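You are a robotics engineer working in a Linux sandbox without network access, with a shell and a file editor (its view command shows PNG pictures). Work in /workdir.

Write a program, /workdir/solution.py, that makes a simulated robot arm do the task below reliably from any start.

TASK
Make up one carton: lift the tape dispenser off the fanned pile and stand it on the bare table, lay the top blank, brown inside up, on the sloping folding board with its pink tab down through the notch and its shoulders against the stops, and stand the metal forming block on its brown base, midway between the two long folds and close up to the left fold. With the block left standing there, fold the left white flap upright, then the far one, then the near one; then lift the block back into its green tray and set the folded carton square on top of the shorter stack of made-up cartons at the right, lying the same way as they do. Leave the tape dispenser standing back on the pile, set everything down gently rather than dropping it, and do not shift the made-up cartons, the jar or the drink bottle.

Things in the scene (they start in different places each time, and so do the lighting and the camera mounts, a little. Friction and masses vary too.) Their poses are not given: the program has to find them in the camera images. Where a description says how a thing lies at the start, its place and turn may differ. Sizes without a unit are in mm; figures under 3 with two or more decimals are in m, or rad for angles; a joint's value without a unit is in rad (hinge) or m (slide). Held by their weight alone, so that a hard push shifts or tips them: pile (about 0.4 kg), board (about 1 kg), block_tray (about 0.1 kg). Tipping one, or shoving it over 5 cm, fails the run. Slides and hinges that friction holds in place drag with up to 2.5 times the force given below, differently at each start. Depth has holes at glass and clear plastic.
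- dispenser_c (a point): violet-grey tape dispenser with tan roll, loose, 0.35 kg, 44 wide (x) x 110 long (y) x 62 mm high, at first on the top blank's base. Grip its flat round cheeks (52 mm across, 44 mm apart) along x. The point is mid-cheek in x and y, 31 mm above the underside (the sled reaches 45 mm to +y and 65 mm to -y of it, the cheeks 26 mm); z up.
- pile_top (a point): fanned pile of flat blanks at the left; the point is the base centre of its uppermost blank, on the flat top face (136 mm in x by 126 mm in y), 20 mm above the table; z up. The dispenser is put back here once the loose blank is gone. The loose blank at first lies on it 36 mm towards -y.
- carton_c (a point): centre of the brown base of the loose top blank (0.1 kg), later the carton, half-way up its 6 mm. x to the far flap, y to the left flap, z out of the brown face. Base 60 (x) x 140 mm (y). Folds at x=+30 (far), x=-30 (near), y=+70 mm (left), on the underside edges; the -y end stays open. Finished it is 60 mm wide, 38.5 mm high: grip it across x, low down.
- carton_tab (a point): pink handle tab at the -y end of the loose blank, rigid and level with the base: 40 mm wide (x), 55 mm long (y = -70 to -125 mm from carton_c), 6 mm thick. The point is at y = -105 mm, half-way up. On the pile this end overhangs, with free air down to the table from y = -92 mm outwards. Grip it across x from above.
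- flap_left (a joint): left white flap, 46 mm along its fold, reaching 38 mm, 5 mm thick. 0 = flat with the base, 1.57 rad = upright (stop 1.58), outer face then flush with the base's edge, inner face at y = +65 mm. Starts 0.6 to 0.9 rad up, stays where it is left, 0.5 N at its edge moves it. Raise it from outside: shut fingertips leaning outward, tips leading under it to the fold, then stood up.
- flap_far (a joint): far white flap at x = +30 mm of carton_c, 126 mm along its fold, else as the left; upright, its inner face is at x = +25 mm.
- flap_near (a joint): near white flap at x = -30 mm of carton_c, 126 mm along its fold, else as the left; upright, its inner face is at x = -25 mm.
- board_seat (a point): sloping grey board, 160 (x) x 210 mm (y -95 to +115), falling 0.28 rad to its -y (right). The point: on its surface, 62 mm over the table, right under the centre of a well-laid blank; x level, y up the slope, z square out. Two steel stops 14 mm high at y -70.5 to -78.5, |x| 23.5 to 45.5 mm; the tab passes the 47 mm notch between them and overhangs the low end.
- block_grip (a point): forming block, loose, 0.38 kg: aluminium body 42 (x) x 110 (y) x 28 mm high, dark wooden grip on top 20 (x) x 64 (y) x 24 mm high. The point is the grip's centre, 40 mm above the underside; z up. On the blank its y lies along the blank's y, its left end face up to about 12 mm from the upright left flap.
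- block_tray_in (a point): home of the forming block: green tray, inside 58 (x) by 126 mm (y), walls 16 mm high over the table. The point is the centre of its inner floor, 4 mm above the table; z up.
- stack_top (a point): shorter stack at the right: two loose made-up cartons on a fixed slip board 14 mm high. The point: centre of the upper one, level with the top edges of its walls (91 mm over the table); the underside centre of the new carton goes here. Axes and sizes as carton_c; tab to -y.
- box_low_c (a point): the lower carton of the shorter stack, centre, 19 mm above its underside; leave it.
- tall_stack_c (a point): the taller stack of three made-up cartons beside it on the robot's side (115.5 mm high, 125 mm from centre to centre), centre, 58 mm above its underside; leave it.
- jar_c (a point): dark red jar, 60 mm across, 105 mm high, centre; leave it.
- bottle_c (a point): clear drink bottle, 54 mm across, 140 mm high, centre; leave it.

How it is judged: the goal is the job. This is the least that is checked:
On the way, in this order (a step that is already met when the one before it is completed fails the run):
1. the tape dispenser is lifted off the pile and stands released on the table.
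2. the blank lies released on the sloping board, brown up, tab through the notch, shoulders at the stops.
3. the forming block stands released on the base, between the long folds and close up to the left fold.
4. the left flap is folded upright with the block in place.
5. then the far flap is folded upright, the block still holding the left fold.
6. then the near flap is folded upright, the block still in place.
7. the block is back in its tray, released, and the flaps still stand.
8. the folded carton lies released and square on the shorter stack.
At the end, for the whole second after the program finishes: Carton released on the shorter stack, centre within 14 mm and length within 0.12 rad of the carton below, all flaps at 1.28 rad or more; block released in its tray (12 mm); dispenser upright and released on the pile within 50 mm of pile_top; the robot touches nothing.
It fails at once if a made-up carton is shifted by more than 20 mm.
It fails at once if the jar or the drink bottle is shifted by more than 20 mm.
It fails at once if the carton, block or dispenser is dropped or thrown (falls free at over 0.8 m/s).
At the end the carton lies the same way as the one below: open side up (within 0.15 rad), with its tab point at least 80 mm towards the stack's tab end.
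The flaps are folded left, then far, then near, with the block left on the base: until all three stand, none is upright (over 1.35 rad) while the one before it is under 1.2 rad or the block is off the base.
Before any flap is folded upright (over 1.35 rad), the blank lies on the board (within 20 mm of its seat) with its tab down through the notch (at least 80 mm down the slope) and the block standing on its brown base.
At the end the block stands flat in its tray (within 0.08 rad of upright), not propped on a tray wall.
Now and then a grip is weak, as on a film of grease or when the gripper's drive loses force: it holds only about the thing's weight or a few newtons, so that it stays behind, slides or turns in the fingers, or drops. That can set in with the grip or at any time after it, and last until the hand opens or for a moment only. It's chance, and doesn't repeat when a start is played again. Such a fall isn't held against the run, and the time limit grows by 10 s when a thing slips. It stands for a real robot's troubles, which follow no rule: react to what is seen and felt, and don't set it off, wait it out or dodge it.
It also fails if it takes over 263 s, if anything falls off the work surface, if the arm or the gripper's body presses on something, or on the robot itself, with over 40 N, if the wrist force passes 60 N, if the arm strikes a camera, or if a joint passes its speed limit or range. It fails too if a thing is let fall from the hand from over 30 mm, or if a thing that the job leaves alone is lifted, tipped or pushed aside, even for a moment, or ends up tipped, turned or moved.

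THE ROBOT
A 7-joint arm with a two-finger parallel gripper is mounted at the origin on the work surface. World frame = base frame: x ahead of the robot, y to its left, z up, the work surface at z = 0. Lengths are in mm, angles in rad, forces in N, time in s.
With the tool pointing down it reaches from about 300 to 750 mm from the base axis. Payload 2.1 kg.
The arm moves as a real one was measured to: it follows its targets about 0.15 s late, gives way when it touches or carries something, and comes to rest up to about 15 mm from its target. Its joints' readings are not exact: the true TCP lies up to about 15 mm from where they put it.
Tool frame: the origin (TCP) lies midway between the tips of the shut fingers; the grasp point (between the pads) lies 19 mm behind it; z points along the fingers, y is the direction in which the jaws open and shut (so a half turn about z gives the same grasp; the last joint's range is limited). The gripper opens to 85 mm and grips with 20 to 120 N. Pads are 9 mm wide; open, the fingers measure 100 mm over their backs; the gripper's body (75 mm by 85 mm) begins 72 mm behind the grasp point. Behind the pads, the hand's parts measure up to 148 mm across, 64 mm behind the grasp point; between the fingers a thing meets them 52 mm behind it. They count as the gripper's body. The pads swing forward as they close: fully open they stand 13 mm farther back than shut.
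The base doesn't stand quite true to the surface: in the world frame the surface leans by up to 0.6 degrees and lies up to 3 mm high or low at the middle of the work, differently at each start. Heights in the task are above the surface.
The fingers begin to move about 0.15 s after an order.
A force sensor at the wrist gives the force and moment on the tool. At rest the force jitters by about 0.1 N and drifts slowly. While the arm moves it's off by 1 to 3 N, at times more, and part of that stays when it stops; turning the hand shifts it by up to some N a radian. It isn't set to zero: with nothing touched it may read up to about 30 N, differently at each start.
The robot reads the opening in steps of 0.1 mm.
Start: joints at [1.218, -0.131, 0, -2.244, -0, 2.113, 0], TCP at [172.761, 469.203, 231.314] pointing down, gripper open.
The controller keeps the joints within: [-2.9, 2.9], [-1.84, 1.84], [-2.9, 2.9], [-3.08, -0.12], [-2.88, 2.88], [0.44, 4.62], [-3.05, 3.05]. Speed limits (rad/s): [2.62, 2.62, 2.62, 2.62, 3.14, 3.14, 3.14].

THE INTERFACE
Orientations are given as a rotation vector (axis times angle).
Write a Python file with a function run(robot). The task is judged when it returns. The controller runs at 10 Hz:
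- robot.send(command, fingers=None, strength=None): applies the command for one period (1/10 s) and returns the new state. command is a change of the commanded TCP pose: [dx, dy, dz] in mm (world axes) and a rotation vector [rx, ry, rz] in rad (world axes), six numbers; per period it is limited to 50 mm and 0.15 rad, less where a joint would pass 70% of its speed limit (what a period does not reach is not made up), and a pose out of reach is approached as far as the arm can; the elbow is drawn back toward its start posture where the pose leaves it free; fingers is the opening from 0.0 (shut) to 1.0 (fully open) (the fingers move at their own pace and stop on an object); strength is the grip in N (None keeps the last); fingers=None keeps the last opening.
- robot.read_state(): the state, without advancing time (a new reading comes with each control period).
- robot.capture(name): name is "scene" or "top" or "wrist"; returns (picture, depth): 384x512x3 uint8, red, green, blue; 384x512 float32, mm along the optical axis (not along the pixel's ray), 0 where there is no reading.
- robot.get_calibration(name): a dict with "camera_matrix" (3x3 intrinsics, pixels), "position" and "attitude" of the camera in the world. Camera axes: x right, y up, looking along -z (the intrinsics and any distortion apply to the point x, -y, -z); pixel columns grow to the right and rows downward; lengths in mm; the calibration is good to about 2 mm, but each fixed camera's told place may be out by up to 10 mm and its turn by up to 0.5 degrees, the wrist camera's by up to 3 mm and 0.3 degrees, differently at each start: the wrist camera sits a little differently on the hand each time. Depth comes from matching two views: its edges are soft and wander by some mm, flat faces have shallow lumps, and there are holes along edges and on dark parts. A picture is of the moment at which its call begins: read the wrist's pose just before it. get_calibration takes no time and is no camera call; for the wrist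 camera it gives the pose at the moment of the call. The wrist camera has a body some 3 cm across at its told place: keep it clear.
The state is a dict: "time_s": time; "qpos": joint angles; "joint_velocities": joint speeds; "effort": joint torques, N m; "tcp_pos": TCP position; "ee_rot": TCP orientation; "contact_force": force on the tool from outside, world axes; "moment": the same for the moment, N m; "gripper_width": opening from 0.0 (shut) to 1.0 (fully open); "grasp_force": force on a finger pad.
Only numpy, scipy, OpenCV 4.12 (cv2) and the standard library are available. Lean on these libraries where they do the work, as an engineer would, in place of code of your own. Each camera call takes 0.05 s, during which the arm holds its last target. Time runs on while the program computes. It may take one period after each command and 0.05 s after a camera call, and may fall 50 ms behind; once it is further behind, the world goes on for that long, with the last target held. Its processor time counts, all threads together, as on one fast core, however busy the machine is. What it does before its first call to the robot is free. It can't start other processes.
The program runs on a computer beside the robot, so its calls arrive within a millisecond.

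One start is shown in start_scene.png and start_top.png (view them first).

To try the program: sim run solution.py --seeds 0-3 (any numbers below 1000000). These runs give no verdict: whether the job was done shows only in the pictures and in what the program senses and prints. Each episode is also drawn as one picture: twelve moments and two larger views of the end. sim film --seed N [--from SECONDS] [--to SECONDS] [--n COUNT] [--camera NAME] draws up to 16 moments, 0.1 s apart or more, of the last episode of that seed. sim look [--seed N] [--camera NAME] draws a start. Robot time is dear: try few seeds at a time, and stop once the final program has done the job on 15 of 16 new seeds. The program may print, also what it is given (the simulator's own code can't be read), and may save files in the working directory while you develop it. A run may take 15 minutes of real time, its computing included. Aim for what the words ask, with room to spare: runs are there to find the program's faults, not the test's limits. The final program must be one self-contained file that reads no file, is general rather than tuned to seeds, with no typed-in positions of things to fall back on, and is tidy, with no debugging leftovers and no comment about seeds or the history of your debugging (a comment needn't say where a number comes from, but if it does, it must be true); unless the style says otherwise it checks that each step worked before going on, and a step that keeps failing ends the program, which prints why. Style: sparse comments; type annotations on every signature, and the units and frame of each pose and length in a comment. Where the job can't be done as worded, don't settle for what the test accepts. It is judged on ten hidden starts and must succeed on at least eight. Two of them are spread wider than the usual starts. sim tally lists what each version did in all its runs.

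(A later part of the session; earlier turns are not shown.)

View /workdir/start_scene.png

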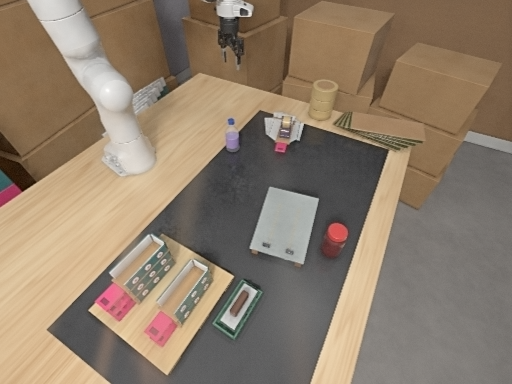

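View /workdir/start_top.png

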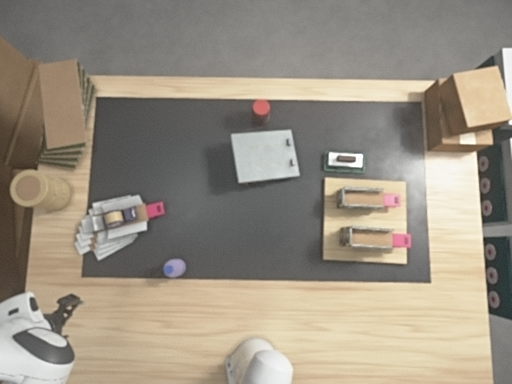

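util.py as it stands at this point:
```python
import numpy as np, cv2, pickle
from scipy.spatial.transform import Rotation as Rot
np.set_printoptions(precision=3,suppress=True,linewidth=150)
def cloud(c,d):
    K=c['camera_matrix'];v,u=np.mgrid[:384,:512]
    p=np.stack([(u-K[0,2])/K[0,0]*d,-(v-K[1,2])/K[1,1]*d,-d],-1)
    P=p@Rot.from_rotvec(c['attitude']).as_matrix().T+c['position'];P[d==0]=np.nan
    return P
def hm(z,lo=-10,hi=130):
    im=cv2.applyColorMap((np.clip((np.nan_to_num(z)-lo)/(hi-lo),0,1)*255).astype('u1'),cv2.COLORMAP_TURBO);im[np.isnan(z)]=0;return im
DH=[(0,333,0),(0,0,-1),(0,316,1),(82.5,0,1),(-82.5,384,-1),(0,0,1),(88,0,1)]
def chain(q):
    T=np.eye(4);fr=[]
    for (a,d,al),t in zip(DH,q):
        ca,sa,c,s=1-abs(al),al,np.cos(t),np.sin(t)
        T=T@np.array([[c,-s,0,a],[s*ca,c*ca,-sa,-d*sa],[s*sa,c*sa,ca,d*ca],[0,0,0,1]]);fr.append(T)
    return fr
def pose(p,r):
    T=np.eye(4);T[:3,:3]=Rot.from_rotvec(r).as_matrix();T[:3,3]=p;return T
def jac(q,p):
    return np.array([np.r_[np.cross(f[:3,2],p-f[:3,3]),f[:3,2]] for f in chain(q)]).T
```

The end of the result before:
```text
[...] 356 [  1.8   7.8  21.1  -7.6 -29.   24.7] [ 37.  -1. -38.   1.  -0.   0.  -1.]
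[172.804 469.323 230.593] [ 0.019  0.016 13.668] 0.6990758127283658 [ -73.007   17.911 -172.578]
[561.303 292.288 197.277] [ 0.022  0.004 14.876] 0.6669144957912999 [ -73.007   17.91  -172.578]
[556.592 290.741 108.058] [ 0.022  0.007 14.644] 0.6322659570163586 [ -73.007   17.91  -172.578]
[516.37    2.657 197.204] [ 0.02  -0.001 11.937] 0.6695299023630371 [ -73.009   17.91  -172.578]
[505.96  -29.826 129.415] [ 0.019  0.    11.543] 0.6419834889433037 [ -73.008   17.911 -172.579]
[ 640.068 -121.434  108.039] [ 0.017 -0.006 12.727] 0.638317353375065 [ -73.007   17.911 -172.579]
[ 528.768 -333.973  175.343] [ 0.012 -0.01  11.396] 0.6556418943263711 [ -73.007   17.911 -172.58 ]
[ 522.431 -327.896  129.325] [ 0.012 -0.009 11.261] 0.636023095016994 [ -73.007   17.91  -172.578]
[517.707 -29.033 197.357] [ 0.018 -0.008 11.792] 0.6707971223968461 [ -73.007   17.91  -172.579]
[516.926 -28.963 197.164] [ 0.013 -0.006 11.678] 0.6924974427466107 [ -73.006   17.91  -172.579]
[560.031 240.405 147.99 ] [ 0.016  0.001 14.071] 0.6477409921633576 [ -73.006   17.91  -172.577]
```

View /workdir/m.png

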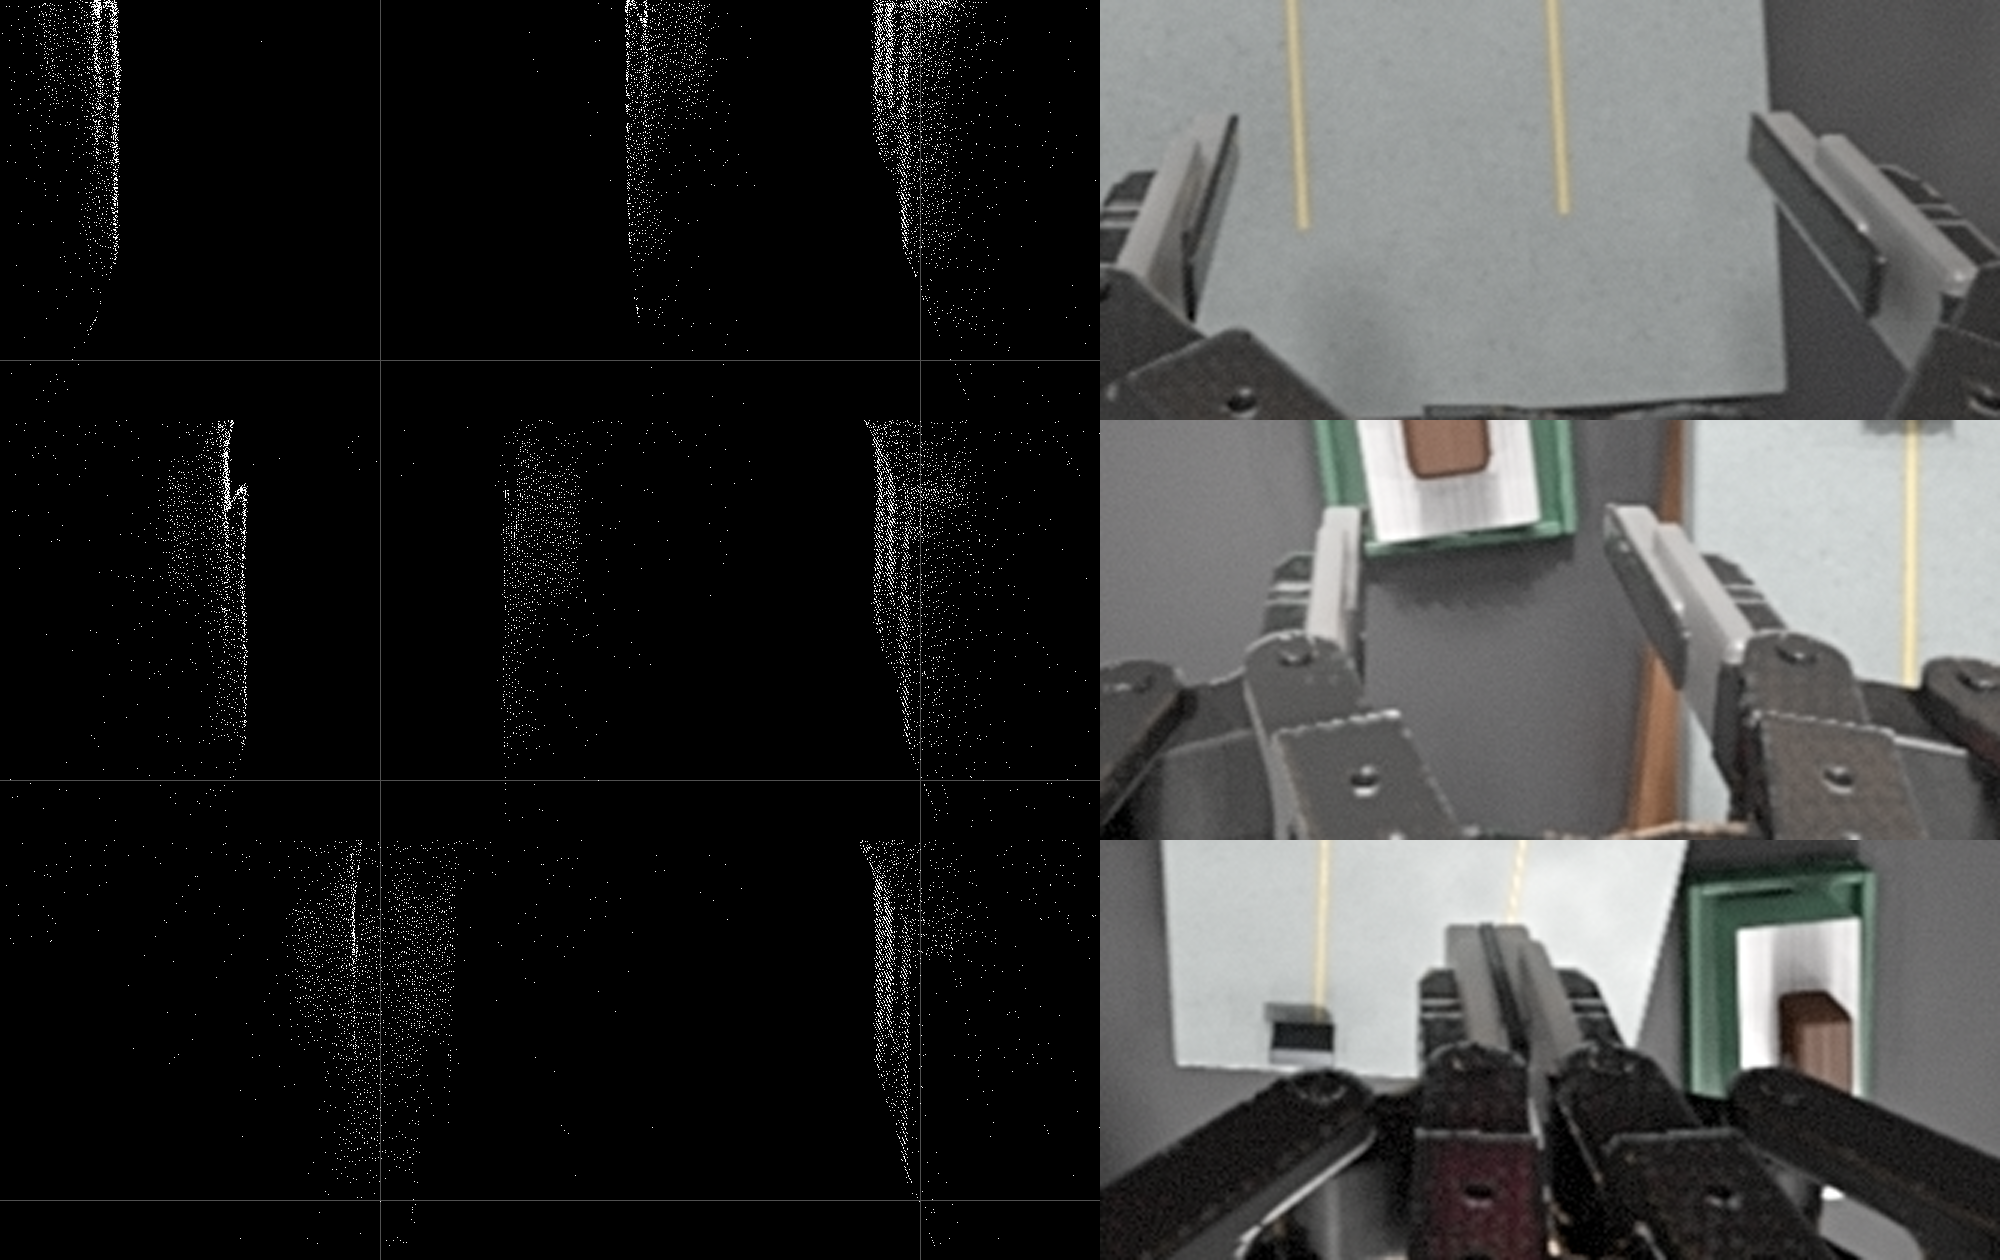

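```bash
cd /workdir; cat > an2.py <<'E'
from util import *
from scipy.optimize import least_squares
log,caps=pickle.load(open('data/p1.pkl','rb'))
V=np.array([l[2]['joint_velocities'] for l in log]);Js=np.array([jac(l[2]['qpos'],l[2]['tcp_pos']) for l in log]);Js[:,:3]/=1000
E=np.array([np.r_[(p-s['tcp_pos'])/1000,(Rot.from_rotvec(r)*Rot.from_rotvec(s['ee_rot']).inv()).as_rotvec()] for p,r,s in log])
Kq=np.diag([40,30,50,25,35,25,10.])
eq=np.einsum('nij,nj->ni',np.linalg.pinv(Js),E)
for kx,kr in ((0,0),(200,15),(400,15),(750,15),(750,30),(1200,15),(400,5)):
    K=Kq+Js.transpose(0,2,1)@np.diag([kx]*3+[kr]*3)@Js
    tau=np.einsum('nij,nj->ni',K,eq);dv=np.einsum('nij,nj->ni',K-Kq,V)+1e-9;out=[]
    for j in range(7):
        m=(abs(V[:,j])>.008)&(abs(V[:,j])<.5);A=np.c_[np.sign(V[m,j]),V[m,j],dv[m,j],np.ones(m.sum())]
        w=np.linalg.lstsq(A,tau[m,j],rcond=None)[0];out.append(np.r_[w,(tau[m,j]-A@w).std()/abs(w[0])])
    print(kx,kr);print(np.array(out).T)
for k in range(8):
    d=pickle.load(open(f'data/s{k}.pkl','rb'));s=d['state'];c,im,dp=d['wrist'];T=pose(s['tcp_pos'],s['ee_rot']);P=(cloud(c,dp)-T[:3,3])@T[:3,:3]
    o=[]
    for sg in (-1,1):
        p=P[(P[...,2]>-48)&(P[...,2]<-26)&(abs(P[...,0])<15)&(abs(P[...,1]*sg-47)<12)]
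        o+= [np.percentile(p[:,1]*sg,12),np.percentile(p[:,0],15)]
        v,u=np.nonzero((dp>0)&(dp<220)&(P[...,1]*sg>0));o+=[np.sort(v)[25]]
    p=P[(abs(P[...,1])<15)&(P[...,2]<-50)];o+=[*np.percentile(p[:,0],[20,50]),*np.percentile(p[:,2],[50,90])]
    print(np.array(o))
ims=[cv2.resize(pickle.load(open(f'data/s{k}.pkl','rb'))['wrist'][1][224:,:,::-1],None,fx=2,fy=2) for k in range(8)]
cv2.imwrite('m.png',np.vstack([np.hstack(ims[i:i+2]) for i in (0,2,4,6)]))
E
python3 an2.py
```

View /workdir/m.png

```text
0 0
[[-0.038  0.232 -0.174  0.263  0.555  0.57   0.272]
 [ 5.224  6.31   8.483  5.704  7.104  3.876  1.462]
 [ 0.    -0.    -0.    -0.     0.     0.     0.   ]
 [ 0.045 -0.26  -0.058 -0.096  0.186  0.055  0.065]
 [ 5.618  1.514  1.513  1.187  0.233  0.535  0.379]]
200 15
[[-0.191  0.33   0.083  0.545  0.792  1.188  0.52 ]
 [ 0.232  7.014  7.738  7.29   8.309  2.755  1.702]
 [ 0.169  0.068  0.098  0.038  0.16   0.024  0.171]
 [-0.132 -0.512 -0.279  0.146  0.241  0.209  0.091]
 [ 2.01   1.689  7.673  1.08   0.124  0.141  0.352]]
400 15
[[-0.156  0.412  0.113  0.818  0.912  1.451  0.52 ]
 [-2.906  6.844 11.992  8.89   8.762  3.831  1.702]
 [ 0.163  0.099  0.097  0.054  0.148  0.114  0.171]
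 [-0.236 -0.674 -0.406  0.306  0.286  0.232  0.091]
 [ 4.593  1.857  7.546  1.113  0.152  0.171  0.352]]
750 15
[[-0.123  0.556  0.17   1.291  1.129  1.919  0.52 ]
 [-7.237  6.518 16.701 11.623  9.464  5.698  1.702]
 [ 0.157  0.114  0.103  0.063  0.142  0.159  0.171]
 [-0.403 -0.958 -0.574  0.586  0.364  0.267  0.091]
 [10.765  2.081  7.911  1.158  0.229  0.237  0.352]]
750 30
[[-0.291  0.424  0.39   1.25   1.224  2.177  0.769]
 [-9.996  7.603 15.533 11.331 10.866  5.428  1.954]
 [ 0.163  0.107  0.095  0.06   0.151  0.145  0.17 ]
 [-0.493 -1.032 -0.748  0.655  0.387  0.341  0.118]
 [ 4.463  2.935  3.728  1.326  0.211  0.21   0.366]]
1200 15
[[ -0.086   0.743   0.246   1.898   1.411   2.523   0.52 ]
 [-12.518   6.087  22.072  15.114  10.337   8.078   1.702]
 [  0.154   0.121   0.106   0.068   0.14    0.178   0.171]
 [ -0.61   -1.324  -0.785   0.946   0.465   0.311   0.091]
 [ 24.624   2.263   8.276   1.19    0.306   0.296   0.352]]
400 5
[[-0.023  0.499 -0.033  0.846  0.851  1.278  0.354]
 [-1.741  6.125 12.63   9.094  7.811  4.018  1.534]
 [ 0.16   0.107  0.108  0.058  0.137  0.131  0.177]
 [-0.176 -0.624 -0.293  0.26   0.271  0.184  0.072]
 [32.131  1.429 23.579  0.962  0.176  0.189  0.353]]
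[  43.84    -5.814  250.      41.325   -6.408  249.      -9.656   -9.061 -101.978  -95.18 ]
[  41.099   -6.156  248.      44.395   -6.424  248.      -9.953   -9.345 -102.294  -94.85 ]
[  43.407   -5.012  250.      42.085   -5.827  250.      -8.862   -8.24  -101.126  -94.008]
[  43.186   -7.56   247.      42.212   -7.893  247.     -11.504  -10.802 -103.441  -95.844]
[  43.088   -8.2    244.      42.431   -8.468  244.     -19.307  -11.42  -103.509  -93.432]
[  43.687   -9.259  242.      41.679  -10.586  241.     -20.732  -12.784 -105.195  -94.79 ]
[  43.519   -7.37   248.      41.252   -7.618  248.     -11.475  -10.86  -103.842  -96.75 ]
[  42.29    -7.248  246.      43.186   -7.476  248.     -11.225  -10.495 -103.181  -95.18 ]
```

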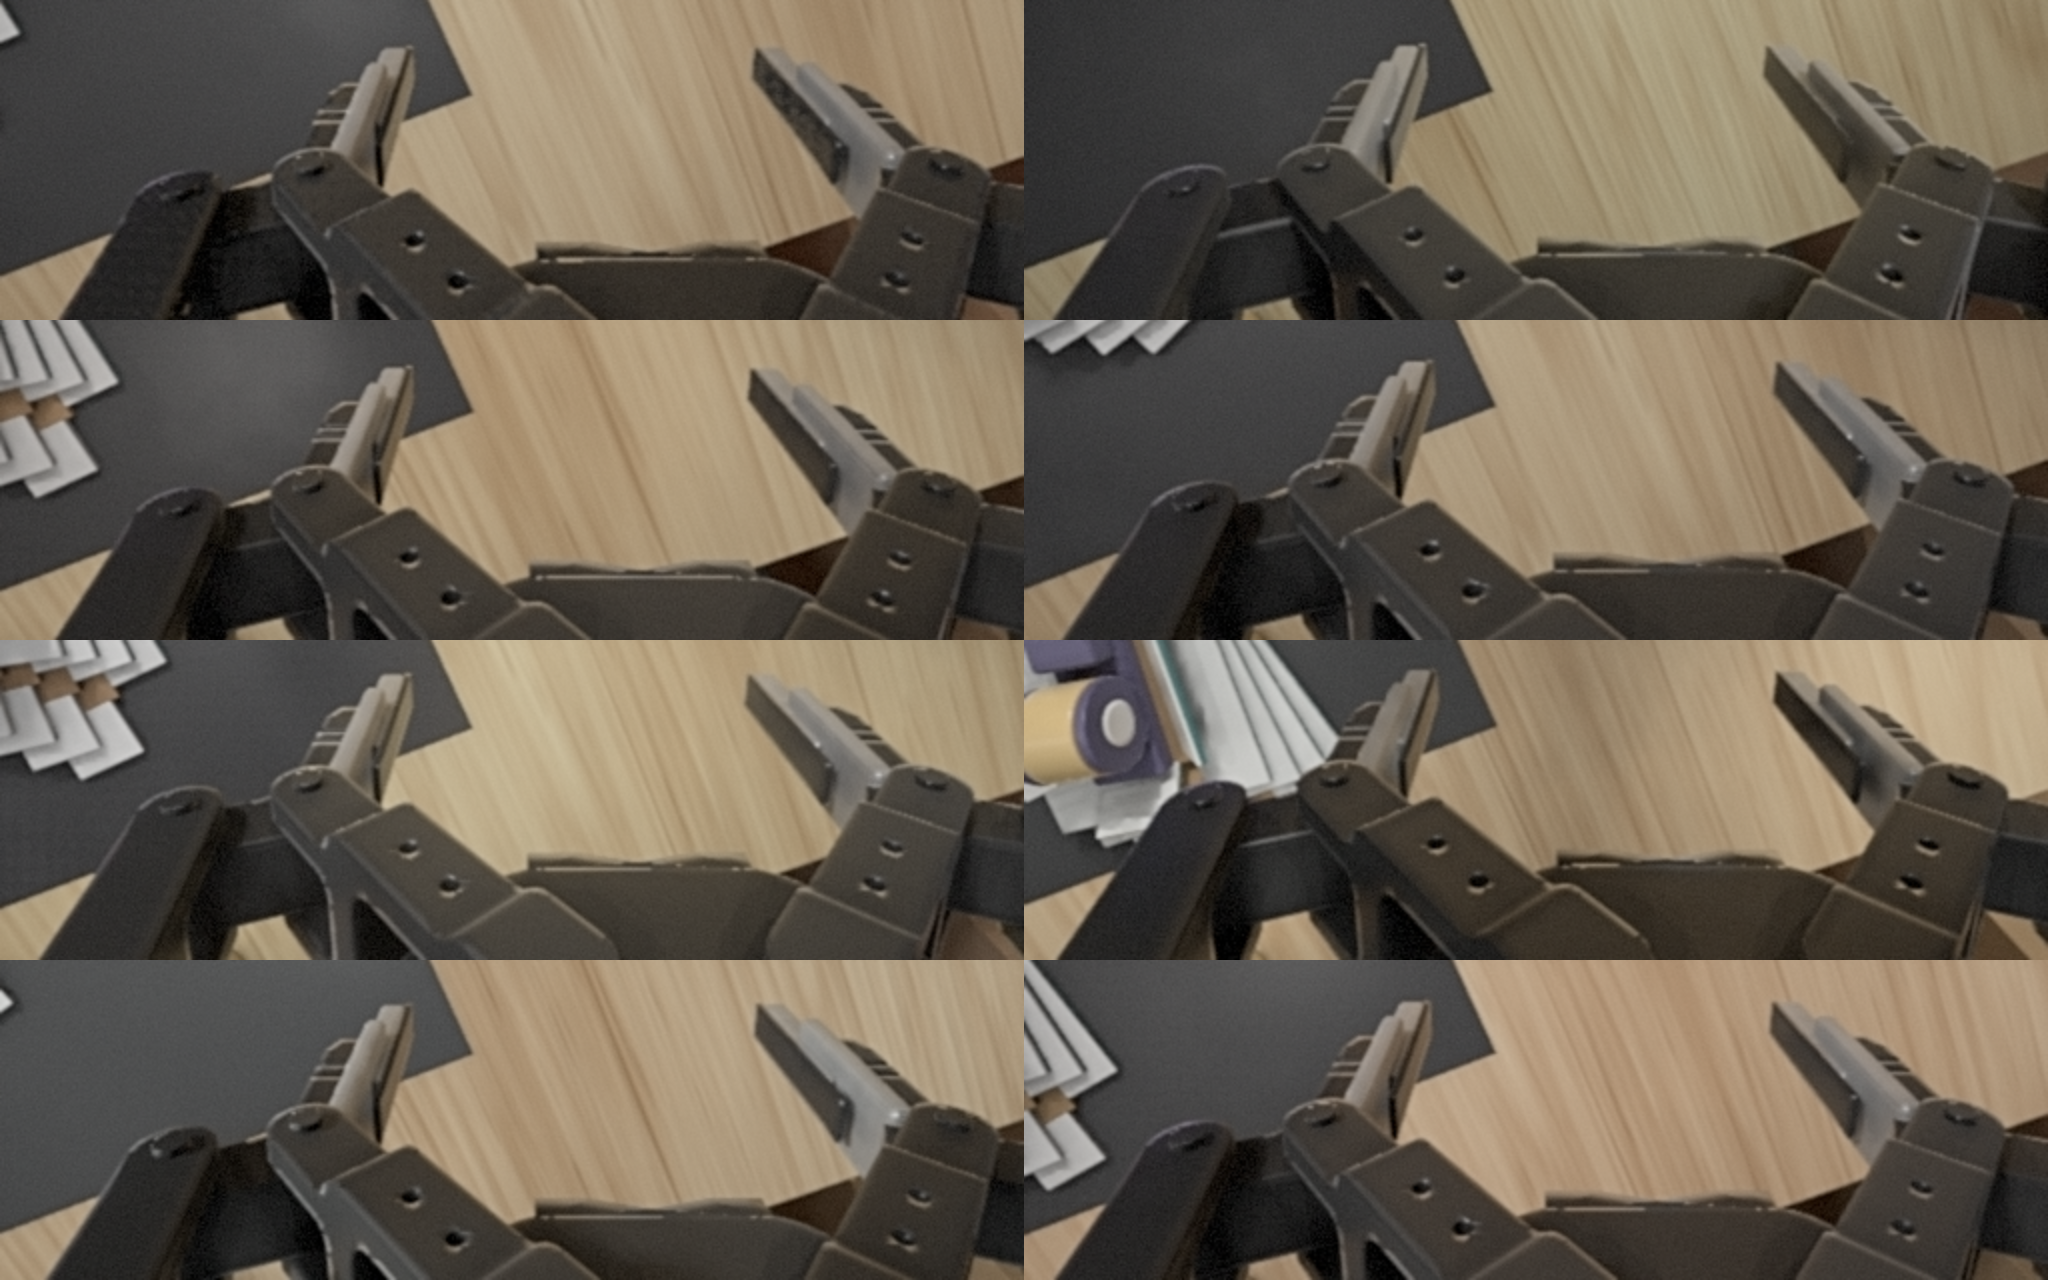

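```bash
cd /workdir; cat > probe2.py <<'E'
import numpy as np, pickle
from scipy.spatial.transform import Rotation as Rot
def down(yaw,lean=0): return Rot.from_euler('z',yaw)*Rot.from_euler('y',lean)*Rot.from_euler('x',np.pi)
def run(robot):
    s=robot.read_state(); cp=s['tcp_pos'].copy(); cr=Rot.from_rotvec(s['ee_rot']); log=[]
    def st(q,rr):
        nonlocal cp,cr
        s=robot.send(np.r_[q-cp,(rr*cr.inv()).as_rotvec()]); cp,cr=q,rr; log.append((cp,cr.as_rotvec(),s))
    p0,r0=cp.copy(),cr; p=np.array([520,0,220.]); r=down(1.57); dr=(r*r0.inv()).as_rotvec()
    for i in range(1,26):
        t=i/25;u=t*t*(3-2*t);st(p0+(p-p0)*u,Rot.from_rotvec(dr*u)*r0)
    for i in range(400):
        x=np.sin(i/10*np.array([.55,.71,.43,.83,.61,.37]))*[30,25,40,.08,.1,.15]
        st(p+x[:3],Rot.from_rotvec(x[3:])*r)
    pickle.dump(log,open('data/p2.pkl','wb'))
E
sim run probe2.py --seeds 1; cat > an3.py <<'E'
from util import *
from scipy.optimize import least_squares
log=pickle.load(open('data/p2.pkl','rb'))[40:]
V=np.array([l[2]['joint_velocities'] for l in log]);Js=np.array([jac(l[2]['qpos'],l[2]['tcp_pos']) for l in log]);Js[:,:3]/=1000
E=np.array([np.r_[(p-s['tcp_pos'])/1000,(Rot.from_rotvec(r)*Rot.from_rotvec(s['ee_rot']).inv()).as_rotvec()] for p,r,s in log])
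Kq=np.diag([40,30,50,25,35,25,10.]);W=np.r_[1,1,1,.3,.3,.3]*1000
def res(x):
    K=Kq+Js.transpose(0,2,1)@np.diag([x[0]]*3+[x[1]]*3)@Js;C=Js@np.linalg.inv(K);o=[]
    for c,e,v,J in zip(C,E,V,Js):
        m=abs(v)>.006;r=W*(e-c@(x[2:9]*np.sign(v)*m)-J@(x[9:16]*v)-x[16:22]/1000)
        if (~m).any():
            A=W[:,None]*c[:,~m];r=r-A@np.linalg.lstsq(A,r,rcond=None)[0]
        o.append(r)
    return np.ravel(o)
r=least_squares(res,np.r_[400,15,[.5]*7,[.17]*7,[0]*6],x_scale='jac',loss='soft_l1');print(r.x,r.fun.reshape(-1,6).std(0),(E*W).std(0))
for k in range(8):
    d=pickle.load(open(f'data/s{k}.pkl','rb'));s=d['state'];c,im,dp=d['wrist'];T=pose(s['tcp_pos'],s['ee_rot']);P=(cloud(c,dp)-T[:3,3])@T[:3,:3];cam=(c['position']-T[:3,3])@T[:3,:3]
    o=[]
    for sg in (-1,1):
        f=(abs(P[...,0])<15)&(abs(P[...,1]*sg-47)<12)
        p=P[(P[...,2]>-48)&(P[...,2]<-26)&f];x=np.percentile(p[:,0],15)
        p=P[f&(P[...,2]<10)]-cam;sl=np.sort(p[:,0]/p[:,2])[:25].mean()
        o+=[(x+2.8-cam[0])/sl+cam[2]]
    print(np.array(o))
E
python3 an3.py
```

```text
seed 1: ran (43.8 s)
  peaks (forces smoothed over 0.04 s; joint_speed as a share of its limit): {'wrist_N': 1.18, 'joint_speed': 0.29}
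seed 1 drawn, picture: /workdir/pics/film_10_1.png
1 run
[285.885   4.305   0.492   0.698  -0.224   0.694   0.726   1.002   0.321   0.077   0.13    0.115   0.128   0.192   0.169   0.182   0.441  -0.244
   2.093  -3.022  -5.817  -2.686] [0.669 0.687 0.691 0.586 0.441 0.437] [3.937 3.089 2.533 6.354 8.423 5.835]
[-19.388 -20.076]
[-17.99  -19.139]
[-17.909 -19.534]
[-19.978 -20.714]
[-16.664 -18.248]
[-17.438 -19.254]
[-19.832 -22.   ]
[-17.765 -20.773]
```

```bash
cd /workdir; cat > an4.py <<'E'
from util import *
log,caps=pickle.load(open('data/p1.pkl','rb'))
def lev(k):
    s,c,im,d=caps[k];A=cloud(c,d);P=A.reshape(-1,3);P=P[P[:,2]<22]
    for t in (8,4,2,1.5,1.5):
        w=np.linalg.lstsq(np.c_[P[:,:2],np.ones(len(P))],P[:,2],rcond=None)[0];r=P[:,2]-np.c_[P[:,:2],np.ones(len(P))]@w;P=P[abs(r)<t]
    A=(A-[0,0,w[2]])@Rot.from_rotvec([w[1],-w[0],0]).as_matrix();return A,im
A,im=lev(2);lab=cv2.cvtColor(im.astype('f4')/255,cv2.COLOR_RGB2Lab)
for v in range(14,340,6): print(v,A[v,248].round(1),round(float(A[v,248,:2]@[.267,.963]),1),lab[v,248].round())
for u in range(140,335,5): print(u,A[255,u].round(1),round(float(A[255,u,:2]@[.963,-.267]),1),lab[255,u].round())
A,im=lev(5);lab=cv2.cvtColor(im.astype('f4')/255,cv2.COLOR_RGB2Lab)
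for h in (16,32,56):
    m=np.zeros((384,512),bool);m[60:260,200:330]=1;m&=abs(A[...,2]-h)<3
    print(h,cv2.minAreaRect(A[m][:,:2].astype('f4')),np.median(A[m][:,2]),np.median(lab[m],0))
print(lab[340,60],lab[20,420])
cv2.imwrite('m.png',np.hstack([cv2.resize(caps[k][2][:345,130:390,::-1],None,fx=3,fy=3,interpolation=2) for k in (2,7)]))
E
python3 an4.py
```

View /workdir/m.png

```text
14 [539.1 157.2   1.9] 295.4 [20.  4. -0.]
20 [542.2 165.7  24. ] 304.3 [58. 53.  2.]
26 [543.3 169.5  25.7] 308.3 [59. 57.  3.]
32 [544.3 173.   26. ] 312.0 [40. 33.  2.]
38 [545.3 176.4  25.1] 315.4 [42. 27.  2.]
44 [546.3 180.   25.6] 319.2 [42. 27.  3.]
50 [547.4 183.7  26.4] 323.0 [55. 47.  3.]
56 [548.3 187.1  25.6] 326.6 [59. 58.  3.]
62 [549.2 190.5  23.3] 330.1 [59. 58.  3.]
68 [550.3 194.3  24.5] 334.0 [58. 58.  4.]
74 [551.4 197.9  24.5] 337.8 [58. 58.  4.]
80 [552.5 201.7  25.8] 341.8 [60. 57.  4.]
86 [553.5 205.4  23.9] 345.6 [58. 56.  4.]
92 [554.6 209.2  24.4] 349.5 [58. 56.  4.]
98 [555.7 213.   23.9] 353.4 [56. 56.  4.]
104 [556.8 216.8  24.3] 357.4 [53. 44. 10.]
110 [557.9 220.7  25.3] 361.5 [72. 10. 24.]
116 [559.  224.6  25.6] 365.5 [71. 10. 24.]
122 [560.1 228.5  25.4] 369.6 [71. 10. 24.]
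128 [561.3 232.4  25. ] 373.7 [69. 10. 23.]
134 [562.4 236.5  24.2] 377.9 [65.  9. 23.]
140 [563.5 240.4  25.3] 382.0 [66.  9. 22.]
146 [564.7 244.6  24.6] 386.3 [59.  8. 18.]
152 [565.8 247.   37.3] 389.0 [41.  8. -8.]
158 [566.5 247.4  62. ] 389.5 [85.  2. -0.]
164 [567.7 252.   55. ] 394.3 [21.  5. -8.]
170 [568.7 255.3  57.3] 397.7 [ 29.   6. -11.]
176 [569.8 259.2  56.1] 401.7 [ 47.   7. -12.]
182 [570.8 262.7  57. ] 405.4 [ 48.   7. -12.]
188 [571.9 266.6  56.4] 409.4 [ 49.   8. -12.]
194 [572.9 270.3  56.6] 413.3 [ 49.   7. -12.]
200 [574.1 274.5  55.5] 417.6 [48.  6. -9.]
206 [576.1 283.1  39. ] 426.4 [ 9.  3. -1.]
212 [577.3 287.4  38.5] 430.9 [2. 2. 2.]
218 [576.9 283.6  63.5] 427.1 [70.  3. 26.]
224 [577.5 285.   70.3] 428.7 [81.  3. 29.]
230 [578.3 287.3  74.3] 431.1 [82.  3. 30.]
236 [579.  289.6  77.9] 433.5 [84.  3. 28.]
242 [579.9 292.2  80.6] 436.2 [85.  2. 27.]
248 [580.7 295.2  82.2] 439.3 [84.  3. 27.]
254 [581.5 297.6  85. ] 441.8 [82.  3. 28.]
260 [582.5 301.   85.5] 445.3 [80.  3. 29.]
266 [583.6 304.8  85. ] 449.3 [80.  3. 27.]
272 [584.5 307.9  86.1] 452.6 [77.  3. 26.]
278 [585.5 311.3  86.7] 456.1 [73.  3. 26.]
284 [586.7 315.9  85. ] 460.9 [67.  3. 27.]
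290 [588.3 321.6  81.7] 466.8 [57.  2. 24.]
296 [596.2 354.2  32.4] 500.3 [54.  1.  6.]
302 [597.3 357.9  34.5] 504.2 [53.  1.  2.]
308 [598.2 360.8  37.9] 507.1 [58.  1.  3.]
314 [599.  363.3  41.7] 509.8 [65.  1.  3.]
320 [599.9 365.9  45. ] 512.6 [73.  1.  3.]
326 [601.1 369.9  46.3] 516.7 [83.  0.  2.]
332 [601.7 371.8  50.5] 518.7 [93.  0.  2.]
338 [608.9 399.8  19.1] 547.6 [69.  0.  1.]
140 [676.4 309.7   0.3] 568.7 [40.  0.  0.]
145 [672.7 311.   -0.2] 564.7 [39.  0.  0.]
150 [668.8 312.3  -0.4] 560.7 [40.  1. -0.]
155 [664.9 313.5  -0.6] 556.6 [39.  1. -0.]
160 [660.4 314.3   0.8] 552.1 [37. -2. -1.]
165 [640.6 298.7  46.2] 537.1 [83. -2.  0.]
170 [638.2 300.7  43.7] 534.3 [78.  0.  1.]
175 [635.5 302.4  41.7] 531.2 [78.  1.  1.]
180 [632.9 304.5  39. ] 528.2 [77.  1.  1.]
185 [624.1 298.3  57.6] 521.4 [76.  1.  1.]
190 [605.1 276.6 115.6] 508.9 [72.  1.  2.]
195 [602.6 276.9 116.7] 506.3 [73.  1.  2.]
200 [600.3 277.6 116.7] 504.0 [64.  3.  1.]
205 [604.5 289.6  88.6] 504.8 [47.  2.  5.]
210 [613.4 312.5  34.5] 507.3 [72.  3. -2.]
215 [599.8 292.6  85.2] 499.5 [ 50.   8. -14.]
220 [597.3 294.1  83.7] 496.7 [37.  6. -4.]
225 [594.5 294.7  84.2] 493.8 [81.  3. 26.]
230 [591.6 295.3  84.7] 490.9 [81.  3. 28.]
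235 [588.8 295.9  85.3] 488.0 [82.  3. 28.]
240 [586.1 296.7  85.2] 485.1 [82.  3. 28.]
245 [583.4 298.1  84. ] 482.3 [82.  2. 28.]
250 [580.6 298.6  84.8] 479.4 [81.  3. 28.]
255 [577.7 298.7  86.4] 476.6 [82.  3. 28.]
260 [575.1 300.5  84.2] 473.6 [82.  3. 28.]
265 [572.2 300.9  85.2] 470.7 [82.  3. 28.]
270 [569.5 301.8  85. ] 467.8 [82.  3. 28.]
275 [566.7 304.1  81.9] 464.6 [57.  4. 15.]
280 [563.9 303.6  84.8] 462.0 [ 51.   9. -14.]
285 [560.8 313.7  65.5] 456.3 [ 45.   6. -10.]
290 [556.6 332.6  28.2] 447.2 [52.  1.  0.]
295 [553.1 331.7  32.3] 444.1 [53.  1.  0.]
300 [549.7 331.4  35.1] 440.9 [67.  0.  1.]
305 [546.4 330.5  39. ] 437.9 [80. -0.  1.]
310 [543.1 330.4  41.5] 434.8 [85.  0.  1.]
315 [540.  329.6  45.1] 432.0 [86. -0.  1.]
320 [536.9 329.4  47.5] 429.1 [86. -0.  2.]
325 [533.8 329.2  50. ] 426.2 [78. -2.  1.]
330 [525.9 345.7  20.1] 414.1 [67. -1.  1.]
16 ((642.6019897460938, -142.1565399169922), (81.28334045410156, 139.70936584472656), 2.503817081451416) 14.591071154979746 [ 60.51  -14.43    5.906]
32 ((643.7300415039062, -140.0824432373047), (72.5682144165039, 117.026611328125), 4.803599834442139) 30.954154757912743 [87.079  0.672  0.609]
56 ((648.395751953125, -138.3973388671875), (71.869384765625, 25.767135620117188), 87.54615783691406) 54.70910213135432 [49.896 10.703 13.922]
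[36.835 21.516  9.891] [57.538  6.969 18.922]
```

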